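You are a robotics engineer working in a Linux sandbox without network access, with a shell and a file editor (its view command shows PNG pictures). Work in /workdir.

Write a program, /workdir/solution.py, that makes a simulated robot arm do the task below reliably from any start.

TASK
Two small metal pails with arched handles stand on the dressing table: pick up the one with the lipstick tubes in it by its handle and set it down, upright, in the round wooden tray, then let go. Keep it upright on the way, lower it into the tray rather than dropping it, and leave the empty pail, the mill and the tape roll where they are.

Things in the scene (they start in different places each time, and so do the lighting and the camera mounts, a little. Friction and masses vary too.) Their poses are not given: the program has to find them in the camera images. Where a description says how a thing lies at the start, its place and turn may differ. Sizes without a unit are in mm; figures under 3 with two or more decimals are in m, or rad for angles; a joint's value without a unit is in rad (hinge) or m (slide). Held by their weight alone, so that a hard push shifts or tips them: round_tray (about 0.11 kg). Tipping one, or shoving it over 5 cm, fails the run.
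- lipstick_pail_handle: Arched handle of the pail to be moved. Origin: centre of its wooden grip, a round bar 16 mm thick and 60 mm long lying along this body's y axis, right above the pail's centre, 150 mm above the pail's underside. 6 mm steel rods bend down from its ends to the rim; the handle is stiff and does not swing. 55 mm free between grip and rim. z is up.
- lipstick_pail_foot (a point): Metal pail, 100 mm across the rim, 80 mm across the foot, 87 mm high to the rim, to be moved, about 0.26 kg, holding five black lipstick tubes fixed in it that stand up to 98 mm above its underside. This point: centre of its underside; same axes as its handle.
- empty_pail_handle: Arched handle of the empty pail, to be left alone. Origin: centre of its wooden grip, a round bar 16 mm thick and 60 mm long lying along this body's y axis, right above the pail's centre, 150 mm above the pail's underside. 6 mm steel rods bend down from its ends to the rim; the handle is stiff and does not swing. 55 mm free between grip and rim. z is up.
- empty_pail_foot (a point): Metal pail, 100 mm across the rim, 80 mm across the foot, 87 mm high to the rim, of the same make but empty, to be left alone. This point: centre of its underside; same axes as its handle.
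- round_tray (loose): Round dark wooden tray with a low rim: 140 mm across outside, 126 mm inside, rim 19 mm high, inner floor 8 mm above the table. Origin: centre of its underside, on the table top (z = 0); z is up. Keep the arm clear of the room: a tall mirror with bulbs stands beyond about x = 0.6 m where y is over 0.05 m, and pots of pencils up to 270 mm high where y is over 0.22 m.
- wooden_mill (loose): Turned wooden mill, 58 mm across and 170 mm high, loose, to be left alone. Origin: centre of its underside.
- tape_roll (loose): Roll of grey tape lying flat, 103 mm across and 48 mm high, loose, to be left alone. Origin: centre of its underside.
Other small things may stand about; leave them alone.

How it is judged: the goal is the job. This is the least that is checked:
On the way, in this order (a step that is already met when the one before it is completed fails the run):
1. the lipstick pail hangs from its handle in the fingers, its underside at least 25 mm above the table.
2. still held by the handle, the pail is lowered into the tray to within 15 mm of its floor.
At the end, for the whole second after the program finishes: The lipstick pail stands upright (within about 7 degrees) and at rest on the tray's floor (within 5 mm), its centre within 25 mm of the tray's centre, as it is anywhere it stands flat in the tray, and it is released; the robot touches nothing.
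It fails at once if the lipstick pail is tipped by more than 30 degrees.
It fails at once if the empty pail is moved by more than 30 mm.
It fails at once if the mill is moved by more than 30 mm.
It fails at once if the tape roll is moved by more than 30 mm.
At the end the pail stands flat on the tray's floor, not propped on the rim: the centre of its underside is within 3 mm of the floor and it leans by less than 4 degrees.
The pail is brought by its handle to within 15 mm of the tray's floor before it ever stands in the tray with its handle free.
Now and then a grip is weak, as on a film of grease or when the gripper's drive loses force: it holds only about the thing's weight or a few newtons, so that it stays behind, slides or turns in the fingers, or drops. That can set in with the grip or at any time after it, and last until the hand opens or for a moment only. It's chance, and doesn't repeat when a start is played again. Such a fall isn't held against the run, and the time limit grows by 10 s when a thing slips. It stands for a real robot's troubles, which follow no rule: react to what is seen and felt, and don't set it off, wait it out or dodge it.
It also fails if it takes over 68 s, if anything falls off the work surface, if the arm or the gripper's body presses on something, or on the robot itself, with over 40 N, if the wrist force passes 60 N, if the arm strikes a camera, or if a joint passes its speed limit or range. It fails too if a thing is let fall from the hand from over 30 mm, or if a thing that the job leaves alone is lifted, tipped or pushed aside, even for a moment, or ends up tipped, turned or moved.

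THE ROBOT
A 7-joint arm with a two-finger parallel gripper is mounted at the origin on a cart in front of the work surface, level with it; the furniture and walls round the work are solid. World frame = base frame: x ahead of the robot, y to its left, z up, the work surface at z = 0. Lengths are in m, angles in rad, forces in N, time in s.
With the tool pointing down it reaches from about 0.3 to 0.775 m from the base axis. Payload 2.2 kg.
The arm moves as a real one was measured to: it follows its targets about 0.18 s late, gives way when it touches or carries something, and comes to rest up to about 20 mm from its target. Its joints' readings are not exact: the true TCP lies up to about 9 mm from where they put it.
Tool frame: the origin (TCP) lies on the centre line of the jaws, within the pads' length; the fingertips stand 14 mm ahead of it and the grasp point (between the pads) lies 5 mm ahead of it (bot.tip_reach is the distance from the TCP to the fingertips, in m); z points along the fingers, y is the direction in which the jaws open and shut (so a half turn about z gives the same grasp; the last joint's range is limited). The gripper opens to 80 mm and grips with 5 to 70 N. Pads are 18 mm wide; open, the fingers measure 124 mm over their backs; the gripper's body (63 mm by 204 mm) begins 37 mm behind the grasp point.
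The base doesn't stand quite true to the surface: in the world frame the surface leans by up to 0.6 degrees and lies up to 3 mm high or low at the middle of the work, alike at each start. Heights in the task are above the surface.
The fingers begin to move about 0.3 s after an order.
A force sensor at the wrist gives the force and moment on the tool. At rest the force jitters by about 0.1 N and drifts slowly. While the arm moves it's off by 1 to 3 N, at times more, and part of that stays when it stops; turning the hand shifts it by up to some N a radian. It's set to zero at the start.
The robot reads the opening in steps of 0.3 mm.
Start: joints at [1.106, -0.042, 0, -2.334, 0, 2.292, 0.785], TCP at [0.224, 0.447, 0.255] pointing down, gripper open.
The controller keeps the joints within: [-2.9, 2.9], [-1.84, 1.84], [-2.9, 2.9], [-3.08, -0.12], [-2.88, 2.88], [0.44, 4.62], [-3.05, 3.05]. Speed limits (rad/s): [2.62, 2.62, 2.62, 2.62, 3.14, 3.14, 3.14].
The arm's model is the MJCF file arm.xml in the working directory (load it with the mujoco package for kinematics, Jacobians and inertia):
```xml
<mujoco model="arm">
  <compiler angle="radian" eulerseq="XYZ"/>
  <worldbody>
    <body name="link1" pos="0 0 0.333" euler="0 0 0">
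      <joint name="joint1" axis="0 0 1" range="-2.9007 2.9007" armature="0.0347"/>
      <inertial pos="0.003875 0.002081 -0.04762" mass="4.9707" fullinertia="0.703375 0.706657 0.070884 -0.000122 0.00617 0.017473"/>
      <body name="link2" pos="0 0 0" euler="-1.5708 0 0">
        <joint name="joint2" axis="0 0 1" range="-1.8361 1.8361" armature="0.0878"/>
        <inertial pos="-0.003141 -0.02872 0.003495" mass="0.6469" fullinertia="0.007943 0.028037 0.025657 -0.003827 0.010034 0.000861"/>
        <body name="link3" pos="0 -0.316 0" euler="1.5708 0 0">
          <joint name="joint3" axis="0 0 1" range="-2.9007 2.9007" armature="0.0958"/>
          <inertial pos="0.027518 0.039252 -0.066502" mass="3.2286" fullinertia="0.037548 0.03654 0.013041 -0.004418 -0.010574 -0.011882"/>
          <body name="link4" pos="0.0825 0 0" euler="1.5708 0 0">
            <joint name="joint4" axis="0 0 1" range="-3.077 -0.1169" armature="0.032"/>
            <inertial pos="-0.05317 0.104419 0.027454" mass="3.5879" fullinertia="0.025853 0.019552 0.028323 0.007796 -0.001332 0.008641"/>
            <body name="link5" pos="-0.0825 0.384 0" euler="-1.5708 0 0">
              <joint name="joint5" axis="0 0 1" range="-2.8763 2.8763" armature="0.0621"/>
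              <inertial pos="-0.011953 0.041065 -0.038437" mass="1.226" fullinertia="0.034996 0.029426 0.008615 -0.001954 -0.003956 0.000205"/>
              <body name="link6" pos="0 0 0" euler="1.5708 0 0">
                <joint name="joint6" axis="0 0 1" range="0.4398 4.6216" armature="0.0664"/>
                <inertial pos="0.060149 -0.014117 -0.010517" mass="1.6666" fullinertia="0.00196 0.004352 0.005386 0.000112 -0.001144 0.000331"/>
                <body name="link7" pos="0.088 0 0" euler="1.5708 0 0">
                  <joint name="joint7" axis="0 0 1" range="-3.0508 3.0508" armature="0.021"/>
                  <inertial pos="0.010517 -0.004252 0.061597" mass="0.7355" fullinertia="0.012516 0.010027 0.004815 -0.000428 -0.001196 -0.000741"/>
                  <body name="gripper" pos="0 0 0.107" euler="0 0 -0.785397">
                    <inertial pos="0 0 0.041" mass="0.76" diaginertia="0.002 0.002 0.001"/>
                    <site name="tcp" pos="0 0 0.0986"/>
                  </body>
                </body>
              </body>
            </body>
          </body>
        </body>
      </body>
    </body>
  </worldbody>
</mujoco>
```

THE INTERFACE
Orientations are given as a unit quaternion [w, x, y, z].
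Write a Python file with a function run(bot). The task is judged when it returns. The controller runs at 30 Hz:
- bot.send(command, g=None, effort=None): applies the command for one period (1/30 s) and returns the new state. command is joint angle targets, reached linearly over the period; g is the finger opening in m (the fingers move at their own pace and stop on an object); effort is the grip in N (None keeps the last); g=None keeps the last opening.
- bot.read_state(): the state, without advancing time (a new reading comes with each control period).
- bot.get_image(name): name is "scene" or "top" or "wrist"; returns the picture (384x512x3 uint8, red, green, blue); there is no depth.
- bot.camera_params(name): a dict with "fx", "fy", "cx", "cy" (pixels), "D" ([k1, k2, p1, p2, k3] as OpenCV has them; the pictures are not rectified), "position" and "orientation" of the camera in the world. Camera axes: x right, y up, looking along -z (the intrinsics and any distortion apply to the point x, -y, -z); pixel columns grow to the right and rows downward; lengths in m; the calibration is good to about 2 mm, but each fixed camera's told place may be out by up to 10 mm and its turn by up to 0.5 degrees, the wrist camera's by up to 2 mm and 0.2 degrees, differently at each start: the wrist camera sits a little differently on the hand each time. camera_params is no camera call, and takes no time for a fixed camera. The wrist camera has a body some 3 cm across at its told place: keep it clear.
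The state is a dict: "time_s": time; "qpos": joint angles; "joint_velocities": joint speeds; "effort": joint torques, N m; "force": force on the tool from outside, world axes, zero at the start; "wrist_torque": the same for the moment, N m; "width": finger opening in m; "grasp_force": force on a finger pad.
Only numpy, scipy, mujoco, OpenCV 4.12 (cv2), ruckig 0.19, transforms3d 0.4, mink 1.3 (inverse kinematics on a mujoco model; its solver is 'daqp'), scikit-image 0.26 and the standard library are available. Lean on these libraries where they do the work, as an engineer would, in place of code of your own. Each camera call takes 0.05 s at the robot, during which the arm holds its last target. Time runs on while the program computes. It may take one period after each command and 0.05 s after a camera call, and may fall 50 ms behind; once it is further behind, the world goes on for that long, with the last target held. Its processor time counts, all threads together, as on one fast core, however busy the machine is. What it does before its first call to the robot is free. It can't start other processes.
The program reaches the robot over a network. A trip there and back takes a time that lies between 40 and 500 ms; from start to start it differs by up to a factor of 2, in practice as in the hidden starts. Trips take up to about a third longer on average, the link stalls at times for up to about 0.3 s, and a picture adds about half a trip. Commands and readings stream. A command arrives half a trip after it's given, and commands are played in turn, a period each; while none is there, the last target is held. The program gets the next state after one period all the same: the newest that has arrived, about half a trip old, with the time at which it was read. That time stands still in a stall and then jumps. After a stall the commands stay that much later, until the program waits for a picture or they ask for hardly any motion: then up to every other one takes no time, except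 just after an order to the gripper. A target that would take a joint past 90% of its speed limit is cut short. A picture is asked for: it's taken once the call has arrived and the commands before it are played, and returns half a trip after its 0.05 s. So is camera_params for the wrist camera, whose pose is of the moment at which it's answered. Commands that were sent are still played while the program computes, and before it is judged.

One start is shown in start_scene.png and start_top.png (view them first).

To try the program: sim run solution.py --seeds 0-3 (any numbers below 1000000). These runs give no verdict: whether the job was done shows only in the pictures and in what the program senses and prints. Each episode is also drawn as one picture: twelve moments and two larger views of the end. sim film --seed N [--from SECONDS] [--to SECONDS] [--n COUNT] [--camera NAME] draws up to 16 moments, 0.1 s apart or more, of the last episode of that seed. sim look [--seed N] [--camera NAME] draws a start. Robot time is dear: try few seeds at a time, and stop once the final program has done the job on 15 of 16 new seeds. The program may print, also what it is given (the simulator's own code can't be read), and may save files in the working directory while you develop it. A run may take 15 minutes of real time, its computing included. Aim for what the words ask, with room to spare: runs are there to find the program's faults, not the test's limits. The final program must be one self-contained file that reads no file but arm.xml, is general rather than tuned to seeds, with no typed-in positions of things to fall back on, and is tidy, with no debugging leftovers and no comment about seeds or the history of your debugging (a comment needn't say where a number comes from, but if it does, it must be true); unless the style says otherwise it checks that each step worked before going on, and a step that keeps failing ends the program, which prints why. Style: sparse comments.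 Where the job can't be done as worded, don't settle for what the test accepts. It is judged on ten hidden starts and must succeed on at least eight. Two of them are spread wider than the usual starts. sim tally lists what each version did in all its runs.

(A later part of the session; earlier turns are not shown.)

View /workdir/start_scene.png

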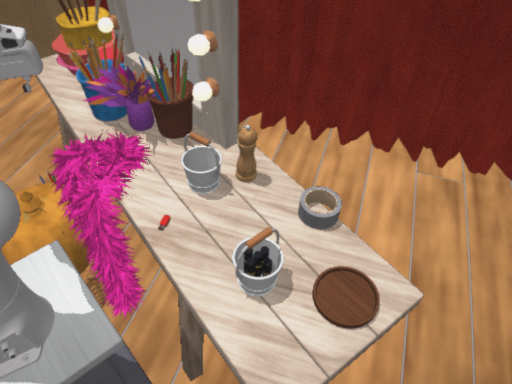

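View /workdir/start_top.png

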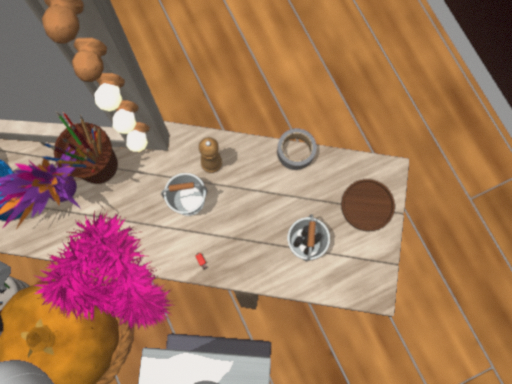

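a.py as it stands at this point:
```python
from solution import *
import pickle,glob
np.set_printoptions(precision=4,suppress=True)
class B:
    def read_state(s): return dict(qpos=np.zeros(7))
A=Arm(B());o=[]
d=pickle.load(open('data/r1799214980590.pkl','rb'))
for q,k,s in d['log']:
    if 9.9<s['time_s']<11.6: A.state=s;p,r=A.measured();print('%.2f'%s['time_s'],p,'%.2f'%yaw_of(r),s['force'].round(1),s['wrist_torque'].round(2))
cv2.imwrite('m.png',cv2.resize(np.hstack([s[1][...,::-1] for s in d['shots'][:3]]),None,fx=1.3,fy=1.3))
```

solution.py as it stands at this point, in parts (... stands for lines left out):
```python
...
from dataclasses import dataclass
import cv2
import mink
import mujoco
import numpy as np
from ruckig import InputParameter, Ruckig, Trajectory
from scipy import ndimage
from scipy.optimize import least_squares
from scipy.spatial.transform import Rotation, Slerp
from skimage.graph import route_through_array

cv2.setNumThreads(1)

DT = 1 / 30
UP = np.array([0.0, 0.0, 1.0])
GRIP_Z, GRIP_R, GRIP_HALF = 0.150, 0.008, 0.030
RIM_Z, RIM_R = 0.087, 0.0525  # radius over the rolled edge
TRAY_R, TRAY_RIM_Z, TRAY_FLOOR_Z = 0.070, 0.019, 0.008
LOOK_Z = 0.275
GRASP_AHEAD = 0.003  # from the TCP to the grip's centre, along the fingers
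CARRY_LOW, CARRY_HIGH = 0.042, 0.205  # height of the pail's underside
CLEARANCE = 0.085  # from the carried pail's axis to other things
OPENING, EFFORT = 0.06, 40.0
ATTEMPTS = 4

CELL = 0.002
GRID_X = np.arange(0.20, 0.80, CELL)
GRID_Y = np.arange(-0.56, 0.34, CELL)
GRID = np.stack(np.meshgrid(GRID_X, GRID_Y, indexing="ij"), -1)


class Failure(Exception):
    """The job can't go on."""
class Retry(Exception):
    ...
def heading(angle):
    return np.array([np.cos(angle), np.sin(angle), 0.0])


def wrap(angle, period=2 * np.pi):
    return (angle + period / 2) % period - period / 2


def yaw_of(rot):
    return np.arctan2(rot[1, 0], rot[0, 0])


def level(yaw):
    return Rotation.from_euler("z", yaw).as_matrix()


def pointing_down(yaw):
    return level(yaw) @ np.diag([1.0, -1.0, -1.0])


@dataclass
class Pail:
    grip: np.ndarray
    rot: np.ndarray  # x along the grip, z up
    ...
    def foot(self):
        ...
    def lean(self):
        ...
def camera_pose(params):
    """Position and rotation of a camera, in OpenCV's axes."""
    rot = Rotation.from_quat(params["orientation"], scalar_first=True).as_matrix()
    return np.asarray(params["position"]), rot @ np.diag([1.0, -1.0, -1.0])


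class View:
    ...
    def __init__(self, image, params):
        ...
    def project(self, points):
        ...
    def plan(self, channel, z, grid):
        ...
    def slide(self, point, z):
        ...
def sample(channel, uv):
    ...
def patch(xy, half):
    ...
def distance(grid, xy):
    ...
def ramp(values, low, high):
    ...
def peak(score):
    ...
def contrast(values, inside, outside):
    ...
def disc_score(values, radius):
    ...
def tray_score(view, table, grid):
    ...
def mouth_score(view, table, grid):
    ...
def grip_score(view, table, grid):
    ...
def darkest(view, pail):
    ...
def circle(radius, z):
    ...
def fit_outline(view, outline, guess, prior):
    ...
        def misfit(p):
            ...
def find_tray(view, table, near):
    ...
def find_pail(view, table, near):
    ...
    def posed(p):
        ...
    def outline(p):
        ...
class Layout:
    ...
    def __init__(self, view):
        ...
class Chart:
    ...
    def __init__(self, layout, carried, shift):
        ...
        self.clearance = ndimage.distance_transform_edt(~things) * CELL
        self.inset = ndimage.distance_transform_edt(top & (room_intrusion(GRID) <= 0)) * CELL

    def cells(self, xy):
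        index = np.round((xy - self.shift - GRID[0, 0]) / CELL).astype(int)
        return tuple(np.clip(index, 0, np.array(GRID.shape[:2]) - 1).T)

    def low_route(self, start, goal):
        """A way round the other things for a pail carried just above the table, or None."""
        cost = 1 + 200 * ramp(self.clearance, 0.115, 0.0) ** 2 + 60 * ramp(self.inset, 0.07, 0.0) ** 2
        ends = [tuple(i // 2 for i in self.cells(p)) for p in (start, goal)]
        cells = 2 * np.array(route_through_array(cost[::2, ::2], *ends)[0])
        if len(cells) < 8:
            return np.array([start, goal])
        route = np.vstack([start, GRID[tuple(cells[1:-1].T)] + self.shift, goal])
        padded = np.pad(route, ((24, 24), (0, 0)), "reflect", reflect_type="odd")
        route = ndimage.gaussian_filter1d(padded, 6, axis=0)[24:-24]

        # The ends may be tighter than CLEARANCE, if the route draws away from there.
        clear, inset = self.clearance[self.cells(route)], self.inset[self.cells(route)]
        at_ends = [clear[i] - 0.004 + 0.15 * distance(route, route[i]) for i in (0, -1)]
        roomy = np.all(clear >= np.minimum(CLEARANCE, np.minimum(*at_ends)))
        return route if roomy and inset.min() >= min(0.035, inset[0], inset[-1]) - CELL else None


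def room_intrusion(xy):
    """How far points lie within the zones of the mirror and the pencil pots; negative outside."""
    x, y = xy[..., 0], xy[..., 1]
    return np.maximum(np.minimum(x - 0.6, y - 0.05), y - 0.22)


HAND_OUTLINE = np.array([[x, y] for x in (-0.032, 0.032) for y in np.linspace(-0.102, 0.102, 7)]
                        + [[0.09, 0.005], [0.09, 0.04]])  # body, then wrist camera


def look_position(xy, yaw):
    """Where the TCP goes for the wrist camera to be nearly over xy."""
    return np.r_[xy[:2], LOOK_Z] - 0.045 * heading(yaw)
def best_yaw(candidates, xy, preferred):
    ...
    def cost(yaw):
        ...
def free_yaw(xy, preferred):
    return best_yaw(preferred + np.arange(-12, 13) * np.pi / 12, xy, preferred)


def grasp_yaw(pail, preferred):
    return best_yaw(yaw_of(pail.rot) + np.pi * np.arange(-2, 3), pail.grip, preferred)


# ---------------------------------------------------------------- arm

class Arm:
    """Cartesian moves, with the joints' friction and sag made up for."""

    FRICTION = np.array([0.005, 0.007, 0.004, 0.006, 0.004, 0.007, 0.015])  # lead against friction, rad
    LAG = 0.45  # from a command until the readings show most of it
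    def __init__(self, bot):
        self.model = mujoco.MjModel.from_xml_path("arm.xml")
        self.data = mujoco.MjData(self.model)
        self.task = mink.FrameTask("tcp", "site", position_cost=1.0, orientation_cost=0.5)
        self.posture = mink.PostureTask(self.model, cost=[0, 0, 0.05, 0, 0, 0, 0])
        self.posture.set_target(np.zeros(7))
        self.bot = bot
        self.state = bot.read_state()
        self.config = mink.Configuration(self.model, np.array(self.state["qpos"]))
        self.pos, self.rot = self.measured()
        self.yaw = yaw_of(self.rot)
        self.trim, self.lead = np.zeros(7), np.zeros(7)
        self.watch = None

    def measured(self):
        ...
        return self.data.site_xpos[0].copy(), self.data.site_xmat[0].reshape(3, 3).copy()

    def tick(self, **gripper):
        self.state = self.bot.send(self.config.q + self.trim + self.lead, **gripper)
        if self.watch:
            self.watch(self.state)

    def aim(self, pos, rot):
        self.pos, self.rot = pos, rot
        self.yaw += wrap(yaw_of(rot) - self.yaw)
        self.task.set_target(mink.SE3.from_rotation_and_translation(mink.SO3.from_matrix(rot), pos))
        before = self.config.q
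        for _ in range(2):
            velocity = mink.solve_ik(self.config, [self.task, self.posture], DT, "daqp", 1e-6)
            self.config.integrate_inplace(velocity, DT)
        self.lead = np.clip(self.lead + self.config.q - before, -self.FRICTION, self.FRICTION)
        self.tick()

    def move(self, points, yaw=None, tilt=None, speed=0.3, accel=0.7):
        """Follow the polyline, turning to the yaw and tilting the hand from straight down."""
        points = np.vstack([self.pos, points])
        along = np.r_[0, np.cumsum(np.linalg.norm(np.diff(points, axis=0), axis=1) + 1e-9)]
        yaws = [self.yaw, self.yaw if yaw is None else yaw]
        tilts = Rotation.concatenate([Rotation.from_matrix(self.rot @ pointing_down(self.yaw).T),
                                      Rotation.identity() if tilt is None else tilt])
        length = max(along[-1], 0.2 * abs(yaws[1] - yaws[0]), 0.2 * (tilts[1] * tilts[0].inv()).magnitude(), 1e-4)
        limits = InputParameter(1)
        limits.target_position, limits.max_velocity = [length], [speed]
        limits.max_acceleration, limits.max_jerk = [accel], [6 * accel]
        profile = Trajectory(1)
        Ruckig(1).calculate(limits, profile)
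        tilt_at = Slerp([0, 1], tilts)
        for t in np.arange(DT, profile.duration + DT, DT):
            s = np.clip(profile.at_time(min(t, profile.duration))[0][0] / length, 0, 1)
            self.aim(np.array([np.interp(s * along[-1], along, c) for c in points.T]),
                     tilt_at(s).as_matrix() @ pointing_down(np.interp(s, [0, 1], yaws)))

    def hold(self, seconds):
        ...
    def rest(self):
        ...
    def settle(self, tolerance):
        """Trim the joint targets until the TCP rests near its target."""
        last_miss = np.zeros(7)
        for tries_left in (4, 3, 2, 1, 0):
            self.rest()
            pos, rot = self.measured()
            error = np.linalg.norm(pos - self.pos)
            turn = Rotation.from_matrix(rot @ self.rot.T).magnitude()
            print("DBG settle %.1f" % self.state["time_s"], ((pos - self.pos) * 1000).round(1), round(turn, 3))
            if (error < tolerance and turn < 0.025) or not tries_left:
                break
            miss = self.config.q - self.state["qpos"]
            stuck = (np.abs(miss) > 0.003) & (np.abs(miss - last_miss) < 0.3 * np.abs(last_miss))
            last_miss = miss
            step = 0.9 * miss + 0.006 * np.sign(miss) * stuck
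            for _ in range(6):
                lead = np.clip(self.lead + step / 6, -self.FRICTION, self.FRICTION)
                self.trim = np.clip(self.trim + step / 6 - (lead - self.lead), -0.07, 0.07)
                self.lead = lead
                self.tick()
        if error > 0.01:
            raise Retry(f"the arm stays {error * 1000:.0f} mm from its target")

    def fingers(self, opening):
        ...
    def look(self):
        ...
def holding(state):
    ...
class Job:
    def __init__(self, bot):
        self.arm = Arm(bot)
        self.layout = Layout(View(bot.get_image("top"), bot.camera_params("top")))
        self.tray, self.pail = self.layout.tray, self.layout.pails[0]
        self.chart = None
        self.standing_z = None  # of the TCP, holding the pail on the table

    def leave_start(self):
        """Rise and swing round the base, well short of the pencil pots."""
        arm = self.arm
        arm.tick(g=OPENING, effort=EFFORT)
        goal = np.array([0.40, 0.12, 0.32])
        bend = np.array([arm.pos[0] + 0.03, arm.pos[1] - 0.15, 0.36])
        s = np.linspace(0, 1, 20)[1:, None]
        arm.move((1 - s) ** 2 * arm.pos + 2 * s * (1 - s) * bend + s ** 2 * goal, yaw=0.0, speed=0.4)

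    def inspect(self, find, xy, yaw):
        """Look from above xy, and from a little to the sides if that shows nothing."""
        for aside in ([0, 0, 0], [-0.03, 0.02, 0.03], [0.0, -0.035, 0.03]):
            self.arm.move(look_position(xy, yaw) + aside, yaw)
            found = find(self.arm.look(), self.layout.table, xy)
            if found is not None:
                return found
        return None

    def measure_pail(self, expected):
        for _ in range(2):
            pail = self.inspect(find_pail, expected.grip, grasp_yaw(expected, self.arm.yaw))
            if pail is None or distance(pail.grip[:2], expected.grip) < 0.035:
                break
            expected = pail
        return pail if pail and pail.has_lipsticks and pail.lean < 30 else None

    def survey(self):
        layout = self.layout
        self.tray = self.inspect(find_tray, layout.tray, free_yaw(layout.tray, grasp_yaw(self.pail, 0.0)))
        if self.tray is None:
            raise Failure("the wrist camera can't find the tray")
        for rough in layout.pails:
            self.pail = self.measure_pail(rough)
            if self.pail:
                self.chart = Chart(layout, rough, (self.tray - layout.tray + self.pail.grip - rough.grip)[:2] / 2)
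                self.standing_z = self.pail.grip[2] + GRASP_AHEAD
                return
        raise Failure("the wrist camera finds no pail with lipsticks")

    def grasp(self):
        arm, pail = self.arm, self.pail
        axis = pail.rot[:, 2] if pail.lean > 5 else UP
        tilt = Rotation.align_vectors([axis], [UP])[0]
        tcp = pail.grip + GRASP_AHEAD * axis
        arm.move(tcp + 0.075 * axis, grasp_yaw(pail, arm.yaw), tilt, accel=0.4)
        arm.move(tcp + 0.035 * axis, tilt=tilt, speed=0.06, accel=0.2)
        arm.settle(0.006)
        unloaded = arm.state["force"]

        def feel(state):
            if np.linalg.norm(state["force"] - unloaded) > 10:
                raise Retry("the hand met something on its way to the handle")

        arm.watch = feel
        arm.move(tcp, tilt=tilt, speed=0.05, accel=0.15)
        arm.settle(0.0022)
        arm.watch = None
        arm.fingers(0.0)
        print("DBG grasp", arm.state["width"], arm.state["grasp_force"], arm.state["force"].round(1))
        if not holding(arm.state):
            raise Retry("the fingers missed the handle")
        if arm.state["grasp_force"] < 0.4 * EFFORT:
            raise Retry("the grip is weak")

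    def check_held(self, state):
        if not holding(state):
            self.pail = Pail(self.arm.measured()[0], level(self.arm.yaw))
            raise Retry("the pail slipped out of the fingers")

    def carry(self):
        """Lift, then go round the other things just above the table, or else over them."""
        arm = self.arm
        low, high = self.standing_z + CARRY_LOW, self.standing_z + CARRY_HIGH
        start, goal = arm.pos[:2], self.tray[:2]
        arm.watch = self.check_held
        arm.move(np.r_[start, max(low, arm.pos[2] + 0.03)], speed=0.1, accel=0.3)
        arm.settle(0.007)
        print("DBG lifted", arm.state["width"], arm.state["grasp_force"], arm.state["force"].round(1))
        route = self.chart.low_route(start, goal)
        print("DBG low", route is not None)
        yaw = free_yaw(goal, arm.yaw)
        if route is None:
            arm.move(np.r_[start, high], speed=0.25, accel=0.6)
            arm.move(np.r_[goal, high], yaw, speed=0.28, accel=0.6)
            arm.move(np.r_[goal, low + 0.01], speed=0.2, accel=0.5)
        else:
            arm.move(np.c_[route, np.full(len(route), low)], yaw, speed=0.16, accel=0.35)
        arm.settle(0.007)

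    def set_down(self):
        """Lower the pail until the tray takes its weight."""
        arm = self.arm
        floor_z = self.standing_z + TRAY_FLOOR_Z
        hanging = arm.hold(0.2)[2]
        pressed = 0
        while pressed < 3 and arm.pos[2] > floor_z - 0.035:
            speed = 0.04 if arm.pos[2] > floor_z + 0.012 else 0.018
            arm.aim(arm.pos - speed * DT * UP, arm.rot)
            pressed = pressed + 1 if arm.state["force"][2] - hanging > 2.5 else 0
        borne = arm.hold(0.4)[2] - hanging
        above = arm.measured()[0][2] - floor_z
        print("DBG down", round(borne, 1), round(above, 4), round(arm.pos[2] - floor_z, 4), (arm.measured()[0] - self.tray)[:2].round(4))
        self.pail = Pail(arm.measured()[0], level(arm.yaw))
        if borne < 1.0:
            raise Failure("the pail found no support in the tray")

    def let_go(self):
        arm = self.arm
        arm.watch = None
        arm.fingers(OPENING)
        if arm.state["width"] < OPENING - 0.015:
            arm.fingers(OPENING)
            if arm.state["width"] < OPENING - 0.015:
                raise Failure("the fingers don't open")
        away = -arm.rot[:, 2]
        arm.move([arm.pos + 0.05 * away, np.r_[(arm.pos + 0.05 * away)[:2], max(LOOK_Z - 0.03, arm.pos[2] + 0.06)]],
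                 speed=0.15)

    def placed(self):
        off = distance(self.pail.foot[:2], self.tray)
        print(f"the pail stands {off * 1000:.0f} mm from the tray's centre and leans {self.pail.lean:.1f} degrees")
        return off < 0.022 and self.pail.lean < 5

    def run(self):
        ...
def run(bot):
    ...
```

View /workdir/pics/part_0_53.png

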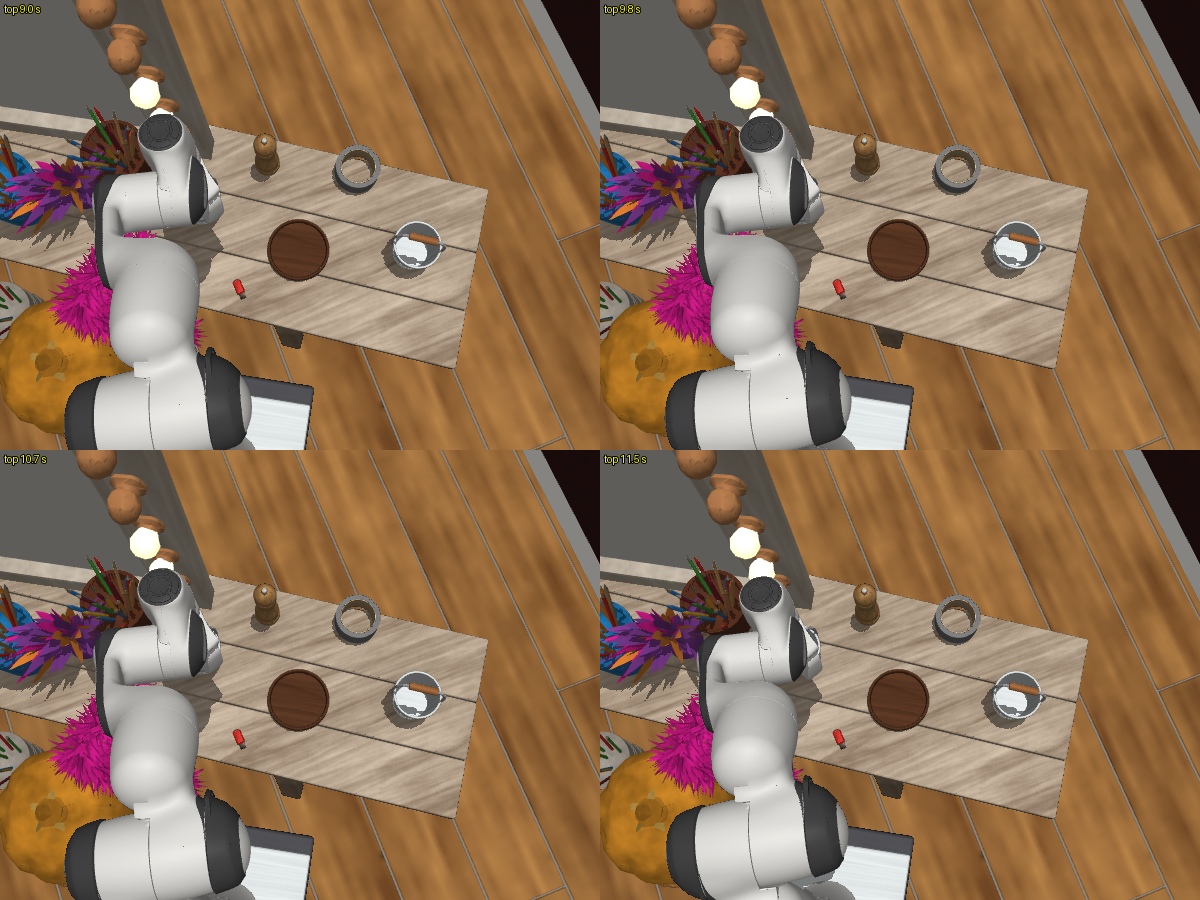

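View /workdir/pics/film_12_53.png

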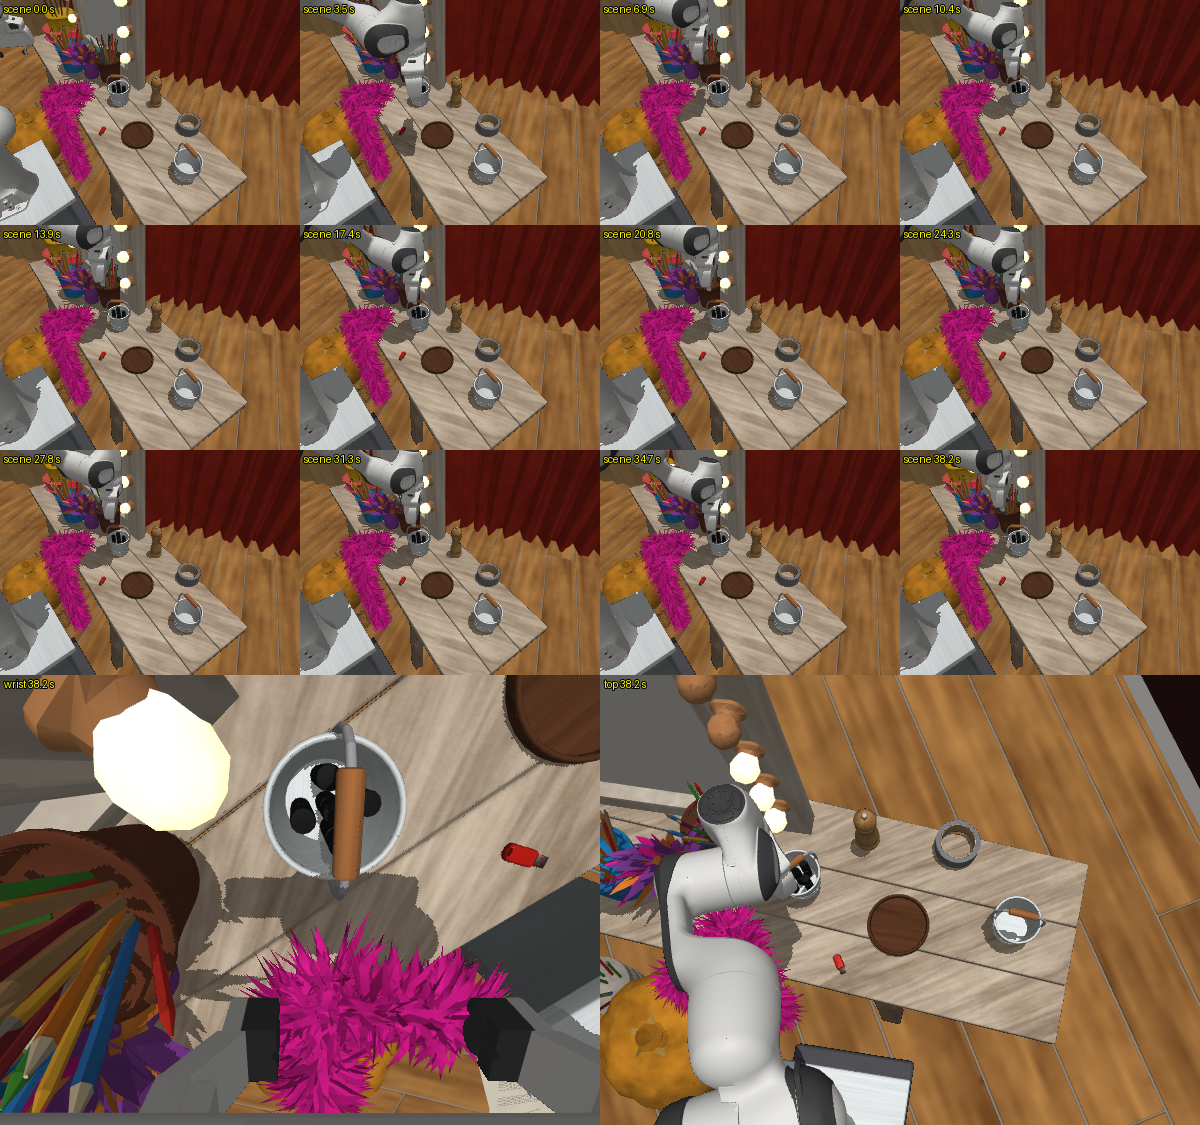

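```bash
cd /workdir; cat > a.py <<'E'
from solution import *
import pickle,glob
np.set_printoptions(precision=4,suppress=True)
for f in sorted(glob.glob('data/[qr]*.pkl')):
    d=pickle.load(open(f,'rb'))
    for n,im,cp,st in d['shots']:
        if n=='top':continue
        v=View(im,cp);u=cv2.undistort(im,v.k,cp['D']);m=ndimage.binary_opening(u.min(2)>185,iterations=12)&(u[...,1]>200)
        lab,k=ndimage.label(m)
        for i in range(1,k+1):
            b=lab==i
            if b.sum()<3000: continue
            e=b&~ndimage.binary_erosion(b);e[:8]=e[-8:]=0;e[:,:8]=e[:,-8:]=0
            y,x=np.nonzero(e);r=np.c_[x,y,np.ones(len(x))]@np.linalg.inv(v.k).T@v.rot.T;r/=np.linalg.norm(r,axis=1,keepdims=True)
            a=np.linalg.lstsq(r,np.ones(len(r)))[0];c=1/np.linalg.norm(a);a*=c;res=np.std(np.arccos((r@a).clip(-1,1)))
            if res<.012: print(f[-10:],v.pos,'%.3f'%res,[v.pos+a*R/np.sqrt(1-c*c) for R in(.024,.028,.032)])
E
python a.py
```

```text
896116.pkl [0.5059 0.0906 0.3605] 0.009 [array([0.625 , 0.1913, 0.2037]), array([0.6448, 0.2081, 0.1776]), array([0.6647, 0.2249, 0.1515])]
980590.pkl [0.5765 0.1479 0.3456] 0.004 [array([0.6282, 0.1902, 0.2012]), array([0.6369, 0.1972, 0.1771]), array([0.6455, 0.2042, 0.153 ])]
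980590.pkl [0.592  0.1545 0.3464] 0.005 [array([0.6283, 0.1914, 0.1988]), array([0.6344, 0.1976, 0.1742]), array([0.6404, 0.2038, 0.1496])]
980590.pkl [0.5914 0.1546 0.3465] 0.005 [array([0.6283, 0.1914, 0.1989]), array([0.6345, 0.1975, 0.1743]), array([0.6406, 0.2037, 0.1496])]
980590.pkl [0.5915 0.1546 0.3465] 0.005 [array([0.6283, 0.1914, 0.1989]), array([0.6345, 0.1975, 0.1743]), array([0.6406, 0.2037, 0.1497])]
980590.pkl [0.5915 0.1546 0.3465] 0.005 [array([0.6283, 0.1914, 0.1989]), array([0.6344, 0.1975, 0.1743]), array([0.6406, 0.2037, 0.1497])]
```

```bash
cd /workdir; python - <<'E'
exec(open('ed.py').read())
rep("import Rotation, Slerp","import Rotation")
rep('''def yaw_of(rot):
    return np.arctan2(rot[1, 0], rot[0, 0])


''','')
rep('''def pointing_down(yaw):
    return level(yaw) @ np.diag([1.0, -1.0, -1.0])
''','''def hand_rotation(stance):
    """A stance is the hand's yaw, roll and pitch; at zero roll and pitch it points down."""
    return Rotation.from_euler("ZXY", stance).as_matrix() @ FLIP


def stance_of(rot):
    return Rotation.from_matrix(rot @ FLIP).as_euler("ZXY")


def along_path(points, stances, shares):
    """Positions and stances at the given shares of a move along a polyline."""
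    lengths = np.r_[0, np.cumsum(np.linalg.norm(np.diff(points, axis=0), axis=1) + 1e-9)]
    positions = np.column_stack([np.interp(shares * lengths[-1], lengths, c) for c in points.T])
    return positions, stances[0] + np.outer(shares, stances[1] - stances[0])
''')
rep('''1.0])

GRIP_Z''','''1.0])
FLIP = np.diag([1.0, -1.0, -1.0])

GRIP_Z''')
rep('rot @ np.diag([1.0, -1.0, -1.0])','rot @ FLIP')
rep('''CELL = 0.002
''','''# The column of bulbs and sockets on the mirror's near edge, as spheres.
BULBS = np.array([[x, 0.192, z] for x in (0.628, 0.655) for z in (0.197, 0.322, 0.447, 0.572)])
BULB_R = 0.026
# Gripper body, wrist and wrist camera as boxes in the tool frame: centre, half sizes.
HAND = np.array([[[0, 0, -0.069], [0.032, 0.102, 0.037]],
                 [[0, 0, -0.2], [0.045, 0.045, 0.1]],
                 [[0.06, -0.023, -0.079], [0.03, 0.017, 0.017]]])
HAND_OUTLINE = np.array([[x, y, -0.032] for x in (-0.032, 0.032) for y in np.linspace(-0.102, 0.102, 7)]
                        + [[0.09, y, -0.062] for y in (-0.006, -0.04)])

CELL = 0.002
''')
rep('''    def low_route(self''','''    def room(self, points):
        return self.clearance[self.cells(points[..., :2].reshape(-1, 2))].reshape(points.shape[:-1])

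    def low_route(self''')
rep("clear, inset = self.clearance[self.cells(route)],","clear, inset = self.room(route),")
a=s.index("HAND_OUTLINE = np.array([[x, y] for");b=s.index("# ---------------------------------------------------------------- arm")
s=s[:a]+'''def bulb_gap(positions, stances):
    local = np.einsum("nbi,nij->nbj", BULBS - positions[:, None], hand_rotation(stances))
    outside = np.abs(local[:, :, None] - HAND[:, 0]) - HAND[:, 1]
    return (np.linalg.norm(np.maximum(outside, 0), axis=-1) + np.minimum(outside.max(-1), 0)).min() - BULB_R


def move_cost(points, start, stance, chart=None):
    """How ill a move suits the last joint, the room and the things on the table."""
    goal = points[-1]
    if not -2.0 < stance[0] - np.arctan2(goal[1], goal[0]) < 3.5:
        return np.inf
    positions, stances = along_path(np.array(points), (start, stance), np.linspace(0, 1, 20))
    intrusion = room_intrusion(goal + HAND_OUTLINE @ (level(stance[0]) @ FLIP).T).max()
    cost = 20 * max(intrusion + 0.02, 0) + 500 * max(0.012 - bulb_gap(positions, stances), 0)
    if chart is not None and stance[1:].any():
        # A leaning hand reaches down to the height of the mill and the other handle.
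        outline = positions[:, None] + np.einsum("nij,pj->npi", hand_rotation(stances), HAND_OUTLINE)
        cost += 500 * np.max(ramp(outline[..., 2], 0.185, 0.165) * np.maximum(0.02 - chart.room(outline), 0))
    return cost


def yaws_round(yaw):
    return yaw + np.arange(-12, 13) * np.pi / 12


def plan_look(pos, start, xy, preferred_yaw):
    """Position and stance that bring the wrist camera nearly over xy."""
    options = [(np.r_[xy[:2], LOOK_Z] - 0.045 * heading(yaw), np.array([yaw, 0, 0]))
               for yaw in yaws_round(preferred_yaw)]
    return min(options, key=lambda o: move_cost([pos, o[0]], start, o[1]) + abs(o[1][0] - preferred_yaw))


def approach_points(pail, stance):
    """Stand-off, pause and grasp positions of the TCP."""
    return pail.grip - np.outer(GRASP_AHEAD + np.array([0.075, 0.035, 0]), hand_rotation(stance)[:, 2])


def plan_grasp(pos, start, pail, chart):
    """Stance for the grasp, and the hand's roll and pitch against the pail, used only to miss the bulbs."""
    leans = [np.radians([0, roll, pitch]) for roll in (0, -12, 12, -22, 22, -32, 32) for pitch in (0, -14, 14, -28, 28)]
    best = (np.inf,)
    for half_turn in (0, np.pi):
        square = stance_of(pail.rot @ level(half_turn) @ FLIP) * (1 if pail.lean > 5 else np.array([1, 0, 0]))
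        square[0] = wrap(square[0] - 0.75) + 0.75
        for lean in leans:
            stance = square + lean
            above, _, tcp = approach_points(pail, stance)
            cost = abs(stance[0] - start[0]) + 6 * np.linalg.norm(lean)
            if cost < best[0]:
                cost += (move_cost([pos, above], start, stance) + move_cost([above, tcp], stance, stance, chart)
                         + move_cost([tcp, tcp + CARRY_LOW * UP], stance, stance))
                best = min(best, (cost, stance, lean), key=lambda option: option[0])
    if best[0] == np.inf:
        raise Failure("the last joint can't turn to the handle")
    return best[1:]


def plan_carry(path, start, rest, chart):
    """Stance in which to end the path and then come down to rest."""
    def cost(stance):
        return (abs(stance[0] - start[0]) + move_cost(path, start, stance, chart)
                + move_cost([path[-1], rest], stance, stance, chart))

    return min((np.r_[yaw, start[1:]] for yaw in yaws_round(start[0])), key=cost)


def plan_rise(pos, stance, z, chart):
    """Where to rise to z: here, or a little aside if bulbs are overhead."""
    def cost(aside):
        crowding = max(min(CLEARANCE, chart.room(pos)) - chart.room(aside), 0)
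        return (np.linalg.norm(aside - pos) * 20 + 500 * crowding
                + move_cost([pos, aside, np.r_[aside[:2], z]], stance, stance))

    return min([pos] + [pos + 0.05 * heading(a) for a in yaws_round(0)[::2]], key=cost)


'''+s[b:]
rep('''        self.pos, self.rot = self.measured()
        self.yaw = yaw_of(self.rot)
''','''        self.pos, rot = self.measured()
        self.stance = stance_of(rot)
''')
rep('''    def aim(self, pos, rot):
        self.pos, self.rot = pos, rot
        self.yaw += wrap(yaw_of(rot) - self.yaw)
        self.task.set_target(mink.SE3.from_rotation_and_translation(mink.SO3.from_matrix(rot), pos))
''','''    def aim(self, pos, stance):
        self.pos, self.stance = pos, stance
        rotation = mink.SO3.from_matrix(hand_rotation(stance))
        self.task.set_target(mink.SE3.from_rotation_and_translation(rotation, pos))
''')
a=s.index("    def move(self");b=s.index("        limits = InputParameter")
s=s[:a]+'''    def move(self, points, stance=None, speed=0.3, accel=0.7):
        """Follow the polyline while turning to the stance."""
        points = np.vstack([self.pos, points])
        stances = (self.stance, self.stance if stance is None else stance)
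        length = max(np.linalg.norm(np.diff(points, axis=0), axis=1).sum(),
                     0.22 * np.linalg.norm(stances[1] - stances[0]), 1e-4)
'''+s[b:]
a=s.index("        tilt_at = Slerp");b=s.index("    def hold(")
s=s[:a]+'''        times = np.minimum(np.arange(DT, profile.duration + DT, DT), profile.duration)
        shares = np.array([profile.at_time(t)[0][0] for t in times]) / length
        for pose in zip(*along_path(points, stances, shares)):
            self.aim(*pose)

'''+s[b:]
rep("error = np.linalg.norm(pos - self.pos)","error = np.linalg.norm((pos - self.pos) @ rot * [0.6, 1, 0.9])  # across the jaws counts most")
rep("rot @ self.rot.T).magnitude()","rot @ hand_rotation(self.stance).T).magnitude()")
rep("turn < 0.025","turn < 0.03")
rep("0.9 * miss + 0.006","0.9 * miss + 0.005")
rep("yaw=0.0, speed=0.4","np.zeros(3), speed=0.4")
rep('''            self.arm.move(look_position(xy, yaw) + aside, yaw)
            found = find(self.arm.look(), self.layout.table, xy)
''','''            pos, stance = plan_look(arm.pos, arm.stance, xy[:2] + aside, yaw)
            arm.move(pos, stance)
            found = find(arm.look(), self.layout.table, xy)
''')
rep('''        for aside in ([0, 0, 0], [-0.03, 0.02, 0.03], [0.0, -0.035, 0.03]):
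''','''        arm = self.arm
        for aside in ([0, 0], [-0.03, 0.01], [0, -0.03]):
''')
rep("expected.grip, grasp_yaw(expected, self.arm.yaw))","expected.grip, self.yaw_along(expected))")
rep("free_yaw(layout.tray, grasp_yaw(self.pail, 0.0))","self.yaw_along(self.pail)")
rep('''    def inspect(''','''    def yaw_along(self, pail):
        """The yaw along the pail's grip that is nearest to the hand's."""
        yaw = self.arm.stance[0]
        return yaw + wrap(stance_of(pail.rot @ FLIP)[0] - yaw, np.pi)

    def inspect(''')
a=s.index("    def grasp(self)");b=s.index("        arm.watch = None\n        arm.fingers(0.0)")
s=s[:a]+'''    def grasp(self):
        arm = self.arm
        stance, self.lean = plan_grasp(arm.pos, arm.stance, self.pail, self.chart)
        print("DBG stance", stance.round(2))
        above, pause, tcp = approach_points(self.pail, stance)
        arm.move(above, stance, accel=0.4)
        unloaded = arm.hold(0.2)

        def feel(state):
            if np.linalg.norm(state["force"] - unloaded) > 8:
                raise Retry("the hand met something on its way to the handle")

        arm.watch = feel
        arm.move(pause, speed=0.06, accel=0.2)
        arm.settle(0.006)
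        arm.move(tcp, speed=0.05, accel=0.15)
        arm.settle(0.003)
'''+s[b:]
rep('''    def check_held(self, state):
        if not holding(state):
            self.pail = Pail(self.arm.measured()[0], level(self.arm.yaw))
''','''    def pail_at_hand(self):
        return Pail(self.arm.measured()[0], level(self.arm.stance[0]))

    def check_held(self, state):
        if not holding(state):
            self.pail = self.pail_at_hand()
''')
rep("self.pail = Pail(arm.measured()[0], level(arm.yaw))","self.pail = self.pail_at_hand()")
a=s.index("        low, high = self.standing_z");b=s.index("    def set_down")
s=s[:a]+'''        low, high = self.standing_z + CARRY_LOW, self.standing_z + CARRY_HIGH
        arm.watch = self.check_held
        upright = np.r_[arm.stance[0], self.lean[1:]]
        arm.move(np.r_[arm.pos[:2], max(low, arm.pos[2] + 0.03)], speed=0.1, accel=0.3)
        arm.move(arm.pos, upright, speed=0.1, accel=0.3)
        arm.settle(0.007)
        print("DBG lifted", arm.state["width"], arm.state["grasp_force"], arm.state["force"].round(1))
        rest = np.r_[self.tray[:2], self.standing_z + TRAY_FLOOR_Z]
        route = self.chart.low_route(arm.pos[:2], rest[:2])
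        print("DBG low", route is not None)
        if route is None:
            arm.move(plan_rise(arm.pos, upright, high, self.chart), speed=0.1, accel=0.3)
            arm.move(np.r_[arm.pos[:2], high], speed=0.25, accel=0.6)
            over = np.r_[rest[:2], high]
            arm.move(over, plan_carry([arm.pos, over], upright, rest, self.chart), speed=0.28, accel=0.6)
            arm.move(np.r_[rest[:2], low + 0.01], speed=0.2, accel=0.4)
        else:
            path = np.c_[route, np.full(len(route), low)]
            arm.move(path, plan_carry(path, upright, rest, self.chart), speed=0.16, accel=0.35)
        arm.settle(0.007)

'''+s[b:]
rep("arm.aim(arm.pos - speed * DT * UP, arm.rot)","arm.aim(arm.pos - speed * DT * UP, arm.stance)")
a=s.index("        away = -arm.rot");b=s.index("    def placed")
s=s[:a]+'''        clear = arm.pos - 0.05 * hand_rotation(arm.stance)[:, 2]
        arm.move([clear, np.r_[clear[:2], max(clear[2], LOOK_Z - 0.04)]], speed=0.15)

'''+s[b:]
rep("        self.chart = None\n","        self.chart = None\n        self.lean = np.zeros(3)  # of the hand against the pail\n")
save()
E
cat > a.py <<'E'
import solution as S,time
from solution import *
np.set_printoptions(precision=3,suppress=True)
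class C:
    def room(s,p): return np.ones(p.shape[:-1])
def gap(pts,a,b): return bulb_gap(*along_path(np.array(pts),(a,b),np.linspace(0,1,60)))
rng=np.random.default_rng(0);n=0;bad=0;T=0
for i in range(200):
    xy=np.array([rng.uniform(.48,.63),rng.uniform(.04,.18)])
    if np.hypot(*(xy-[.628,.192]))<.08: continue
    pail=Pail(np.r_[xy,.15],level(rng.uniform(0,np.pi)));n+=1
    y=wrap(stance_of(pail.rot@FLIP)[0],np.pi);p0=np.array([.45,-.15,.275]);s0=np.array([y,0,0])
    t=time.time();p1,s1=plan_look(p0,s0,xy,y);s2,lean=plan_grasp(p1,s1,pail,C());T=max(T,time.time()-t)
    a,_,tcp=approach_points(pail,s2);up=tcp+.042*UP;r=plan_rise(up,s2,.355,C())
    rest=np.array([.45,-.2,.16]);path=[up,rest+.04*UP];s3=plan_carry(path,s2,rest,C())
    g=np.array([gap([p0,p1],s0,s1),gap([p1,a],s1,s2),gap([a,tcp,up],s2,s2),gap([up,r,np.r_[r[:2],.355]],s2,s2),gap(path,s2,s3)])
    bad+=g.min()<0
    if g.min()<.004 or lean.any(): print(xy,'%.2f %.2f'%(y,s1[0]),s2,g,'BAD'*int(g.min()<0))
print(n,bad,T)
E
python a.py
```

```text
[0.576 0.078] 0.13 0.13 [ 0.129  0.    -0.244] [0.046 0.042 0.018 0.018 0.032] 
[0.572 0.094] -0.01 -0.01 [ 3.133 -0.384  0.244] [0.035 0.014 0.022 0.012 0.03 ] 
[0.614 0.072] -1.18 0.13 [ 1.958  0.    -0.244] [0.019 0.017 0.047 0.047 0.052] 
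[0.516 0.163] 0.18 0.71 [ 0.184  0.    -0.244] [0.057 0.038 0.028 0.018 0.028] 
[0.599 0.072] 0.16 0.16 [0.163 0.384 0.   ] [0.036 0.027 0.017 0.028 0.028] 
[0.567 0.082] -1.03 -0.25 [-1.03   0.209  0.244] [0.023 0.012 0.021 0.018 0.037] 
[0.51  0.172] 1.15 1.15 [ 1.147  0.    -0.244] [0.054 0.048 0.018 0.018 0.032] 
[0.546 0.174] 1.57 1.05 [ 1.57  -0.559 -0.489] [0.033 0.033 0.014 0.014 0.014] 
[0.544 0.127] -0.02 -0.02 [-0.015  0.209  0.   ] [0.023 0.017 0.022 0.015 0.025] 
[0.622 0.104] -0.76 0.29 [ 2.38  -0.384 -0.489] [ 0.013 -0.006  0.017  0.024  0.024] BAD
[0.555 0.114] -0.67 -0.41 [-0.673  0.559  0.   ] [0.021 0.013 0.028 0.013 0.031] 
[0.542 0.143] -0.91 -0.65 [-0.907  0.559 -0.244] [0.013 0.018 0.024 0.024 0.024] 
[0.62  0.056] -0.85 0.20 [-0.851  0.209  0.   ] [0.03  0.021 0.027 0.027 0.035] 
[0.624 0.061] -0.09 0.18 [-0.086  0.209  0.   ] [0.022 0.017 0.014 0.013 0.027] 
[0.619 0.077] -1.45 0.12 [ 1.693  0.    -0.244] [0.012 0.012 0.033 0.025 0.033] 
[0.546 0.17 ] 0.13 0.65 [ 0.127  0.209 -0.489] [0.026 0.023 0.016 0.016 0.016] 
[0.594 0.112] -0.22 0.04 [-0.223  0.559 -0.244] [0.016 0.013 0.014 0.014 0.014] 
[0.564 0.076] 0.76 0.76 [ 0.759  0.    -0.244] [0.056 0.048 0.038 0.028 0.038] 
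[0.613 0.072] 0.39 0.39 [ 0.391  0.209 -0.244] [0.043 0.043 0.017 0.014 0.033] 
[0.523 0.122] -1.40 -0.62 [-1.401  0.209  0.244] [0.03  0.015 0.014 0.031 0.031] 
[0.523 0.098] -0.57 -0.57 [-0.571  0.209  0.   ] [0.035 0.03  0.019 0.018 0.032] 
[0.535 0.117] -1.28 -0.49 [-1.276  0.384  0.   ] [0.029 0.017 0.014 0.025 0.025] 
[0.542 0.156] 0.03 0.03 [ 0.031  0.384 -0.244] [0.018 0.015 0.018 0.018 0.018] 
[0.521 0.138] -0.18 0.09 [-0.177  0.209  0.   ] [0.042 0.026 0.027 0.02  0.033] 
[0.612 0.111] 1.08 1.34 [ 1.082  0.    -0.489] [0.014 0.014 0.014 0.014 0.014] 
[0.629 0.084] 0.57 0.57 [ 0.574  0.209 -0.244] [0.027 0.027 0.012 0.025 0.026] 
[0.609 0.075] 0.44 0.44 [ 0.444  0.    -0.244] [0.038 0.034 0.019 0.019 0.03 ] 
[0.564 0.121] 0.61 0.61 [ 0.61   0.    -0.489] [0.024 0.024 0.027 0.018 0.027] 
[0.559 0.113] 0.28 0.28 [0.279 0.209 0.   ] [0.023 0.012 0.014 0.018 0.019] 
[0.568 0.085] 0.59 0.59 [ 0.589  0.    -0.244] [0.042 0.034 0.024 0.024 0.024] 
[0.611 0.106] -0.27 0.25 [-0.275  0.559 -0.489] [0.014 0.014 0.012 0.015 0.015] 
[0.528 0.14 ] 1.45 1.45 [ 1.446  0.    -0.244] [0.052 0.046 0.016 0.016 0.03 ] 
[0.556 0.151] 0.29 0.55 [ 0.291  0.209 -0.489] [0.016 0.016 0.014 0.014 0.014] 
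[0.567 0.068] -0.60 -0.34 [-0.603  0.209  0.   ] [0.02  0.019 0.02  0.033 0.033] 
[0.552 0.154] -1.25 0.58 [ 1.894 -0.559  0.   ] [0.019 0.019 0.012 0.012 0.012] 
[0.529 0.179] -0.69 -0.69 [-0.687  0.384  0.   ] [0.017 0.017 0.013 0.013 0.013] 
[0.553 0.099] -0.38 -0.38 [-0.385  0.384  0.   ] [0.023 0.018 0.015 0.027 0.027] 
[0.6   0.085] -0.64 0.15 [-0.639  0.559 -0.244] [0.03  0.018 0.016 0.028 0.028] 
[0.544 0.177] -0.08 -0.08 [-0.082  0.209 -0.489] [0.015 0.015 0.016 0.016 0.016] 
[0.556 0.145] -0.27 0.51 [-0.271  0.384 -0.244] [0.018 0.012 0.015 0.021 0.021] 
[0.551 0.161] -0.94 0.63 [-0.938  0.559 -0.489] [0.02  0.016 0.013 0.013 0.013] 
[0.524 0.147] -1.35 -0.83 [-1.349  0.384  0.   ] [0.014 0.011 0.012 0.024 0.024] 
[0.604 0.115] -0.59 1.25 [ 2.555 -0.559 -0.489] [0.013 0.013 0.013 0.013 0.013] 
[0.63  0.089] 0.54 0.54 [ 0.537  0.    -0.489] [0.022 0.022 0.014 0.014 0.025] 
[0.539 0.145] 1.38 0.86 [ 1.38   0.    -0.244] [0.041 0.041 0.014 0.014 0.028] 
[0.565 0.108] -0.32 -0.32 [-0.318  0.384 -0.244] [0.021 0.018 0.012 0.018 0.018] 
[0.564 0.071] -1.39 -0.34 [-1.389  0.209  0.   ] [0.021 0.018 0.047 0.047 0.05 ] 
[0.577 0.126] 0.23 0.76 [ 0.232  0.209 -0.489] [0.015 0.015 0.019 0.012 0.019] 
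[0.615 0.088] 0.75 0.75 [ 0.751  0.209 -0.244] [0.021 0.021 0.024 0.014 0.024] 
[0.622 0.063] -0.46 0.06 [-0.465  0.384  0.   ] [0.012 0.011 0.022 0.016 0.034] 
[0.603 0.095] 1.47 1.47 [ 1.466  0.    -0.244] [0.034 0.026 0.017 0.017 0.017] 
[0.603 0.065] -0.79 -0.01 [-0.791  0.209  0.   ] [0.019 0.013 0.015 0.014 0.024] 
[0.51  0.171] 0.30 0.82 [ 0.298  0.    -0.244] [0.066 0.044 0.034 0.025 0.034] 
[0.533 0.114] 0.71 0.71 [ 0.712  0.    -0.244] [0.053 0.045 0.035 0.026 0.035] 
[0.56  0.134] -0.75 0.29 [-0.752  0.559 -0.244] [0.013 0.012 0.016 0.016 0.016] 
[0.558 0.105] 0.90 0.90 [ 0.901  0.    -0.244] [0.043 0.034 0.024 0.015 0.024] 
[0.514 0.137] -0.96 -0.96 [-0.956  0.384  0.   ] [0.013 0.014 0.023 0.017 0.036] 
[0.509 0.176] -1.03 -1.03 [-1.033  0.384  0.   ] [0.016 0.025 0.014 0.025 0.025] 
[0.553 0.107] 0.81 0.81 [ 0.811  0.    -0.244] [0.044 0.036 0.026 0.016 0.026] 
[0.582 0.092] -1.33 -0.02 [ 1.809 -0.209 -0.244] [0.03  0.012 0.034 0.032 0.048] 
[0.556 0.154] 0.68 0.68 [ 0.682 -0.209 -0.244] [0.018 0.018 0.026 0.014 0.024] 
[0.534 0.121] -1.48 -0.70 [-1.483  0.559 -0.244] [0.013 0.011 0.02  0.028 0.028] 
[0.533 0.129] -1.02 -0.50 [-1.019  0.384  0.   ] [0.032 0.018 0.014 0.026 0.026] 
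[0.564 0.094] -1.18 -0.13 [-1.182  0.384  0.   ] [0.037 0.015 0.018 0.024 0.024] 
[0.569 0.088] 0.95 0.95 [ 0.953  0.    -0.244] [0.05  0.041 0.031 0.022 0.031] 
[0.562 0.126] -1.22 -0.18 [-1.223  0.559  0.   ] [0.015 0.008 0.014 0.014 0.014] 
[0.537 0.119] -0.04 -0.04 [-0.045  0.    -0.244] [0.032 0.025 0.019 0.014 0.019] 
[0.544 0.158] 0.26 0.78 [ 0.255  0.209 -0.489] [0.032 0.029 0.022 0.015 0.022] 
[0.507 0.176] -0.32 -0.06 [-0.321  0.209  0.   ] [0.049 0.021 0.016 0.021 0.021] 
[0.578 0.075] -0.21 -0.21 [-0.206  0.384  0.   ] [0.018 0.018 0.024 0.018 0.037] 
[0.546 0.148] -1.57 -0.52 [-1.568  0.559  0.   ] [0.015 0.005 0.012 0.012 0.012] 
[0.529 0.14 ] 1.52 0.74 [ 1.522 -0.384 -0.244] [0.048 0.048 0.023 0.012 0.03 ] 
[0.51  0.101] -1.53 -1.27 [-1.533  0.209  0.   ] [0.012 0.012 0.037 0.036 0.044] 
[0.527 0.111] -1.27 -0.75 [-1.274  0.384  0.   ] [0.015 0.013 0.022 0.034 0.034] 
[0.59 0.12] -0.31 -0.05 [-0.314  0.559 -0.489] [0.011 0.011 0.011 0.011 0.011] 
153 1 0.040183067321777344
```

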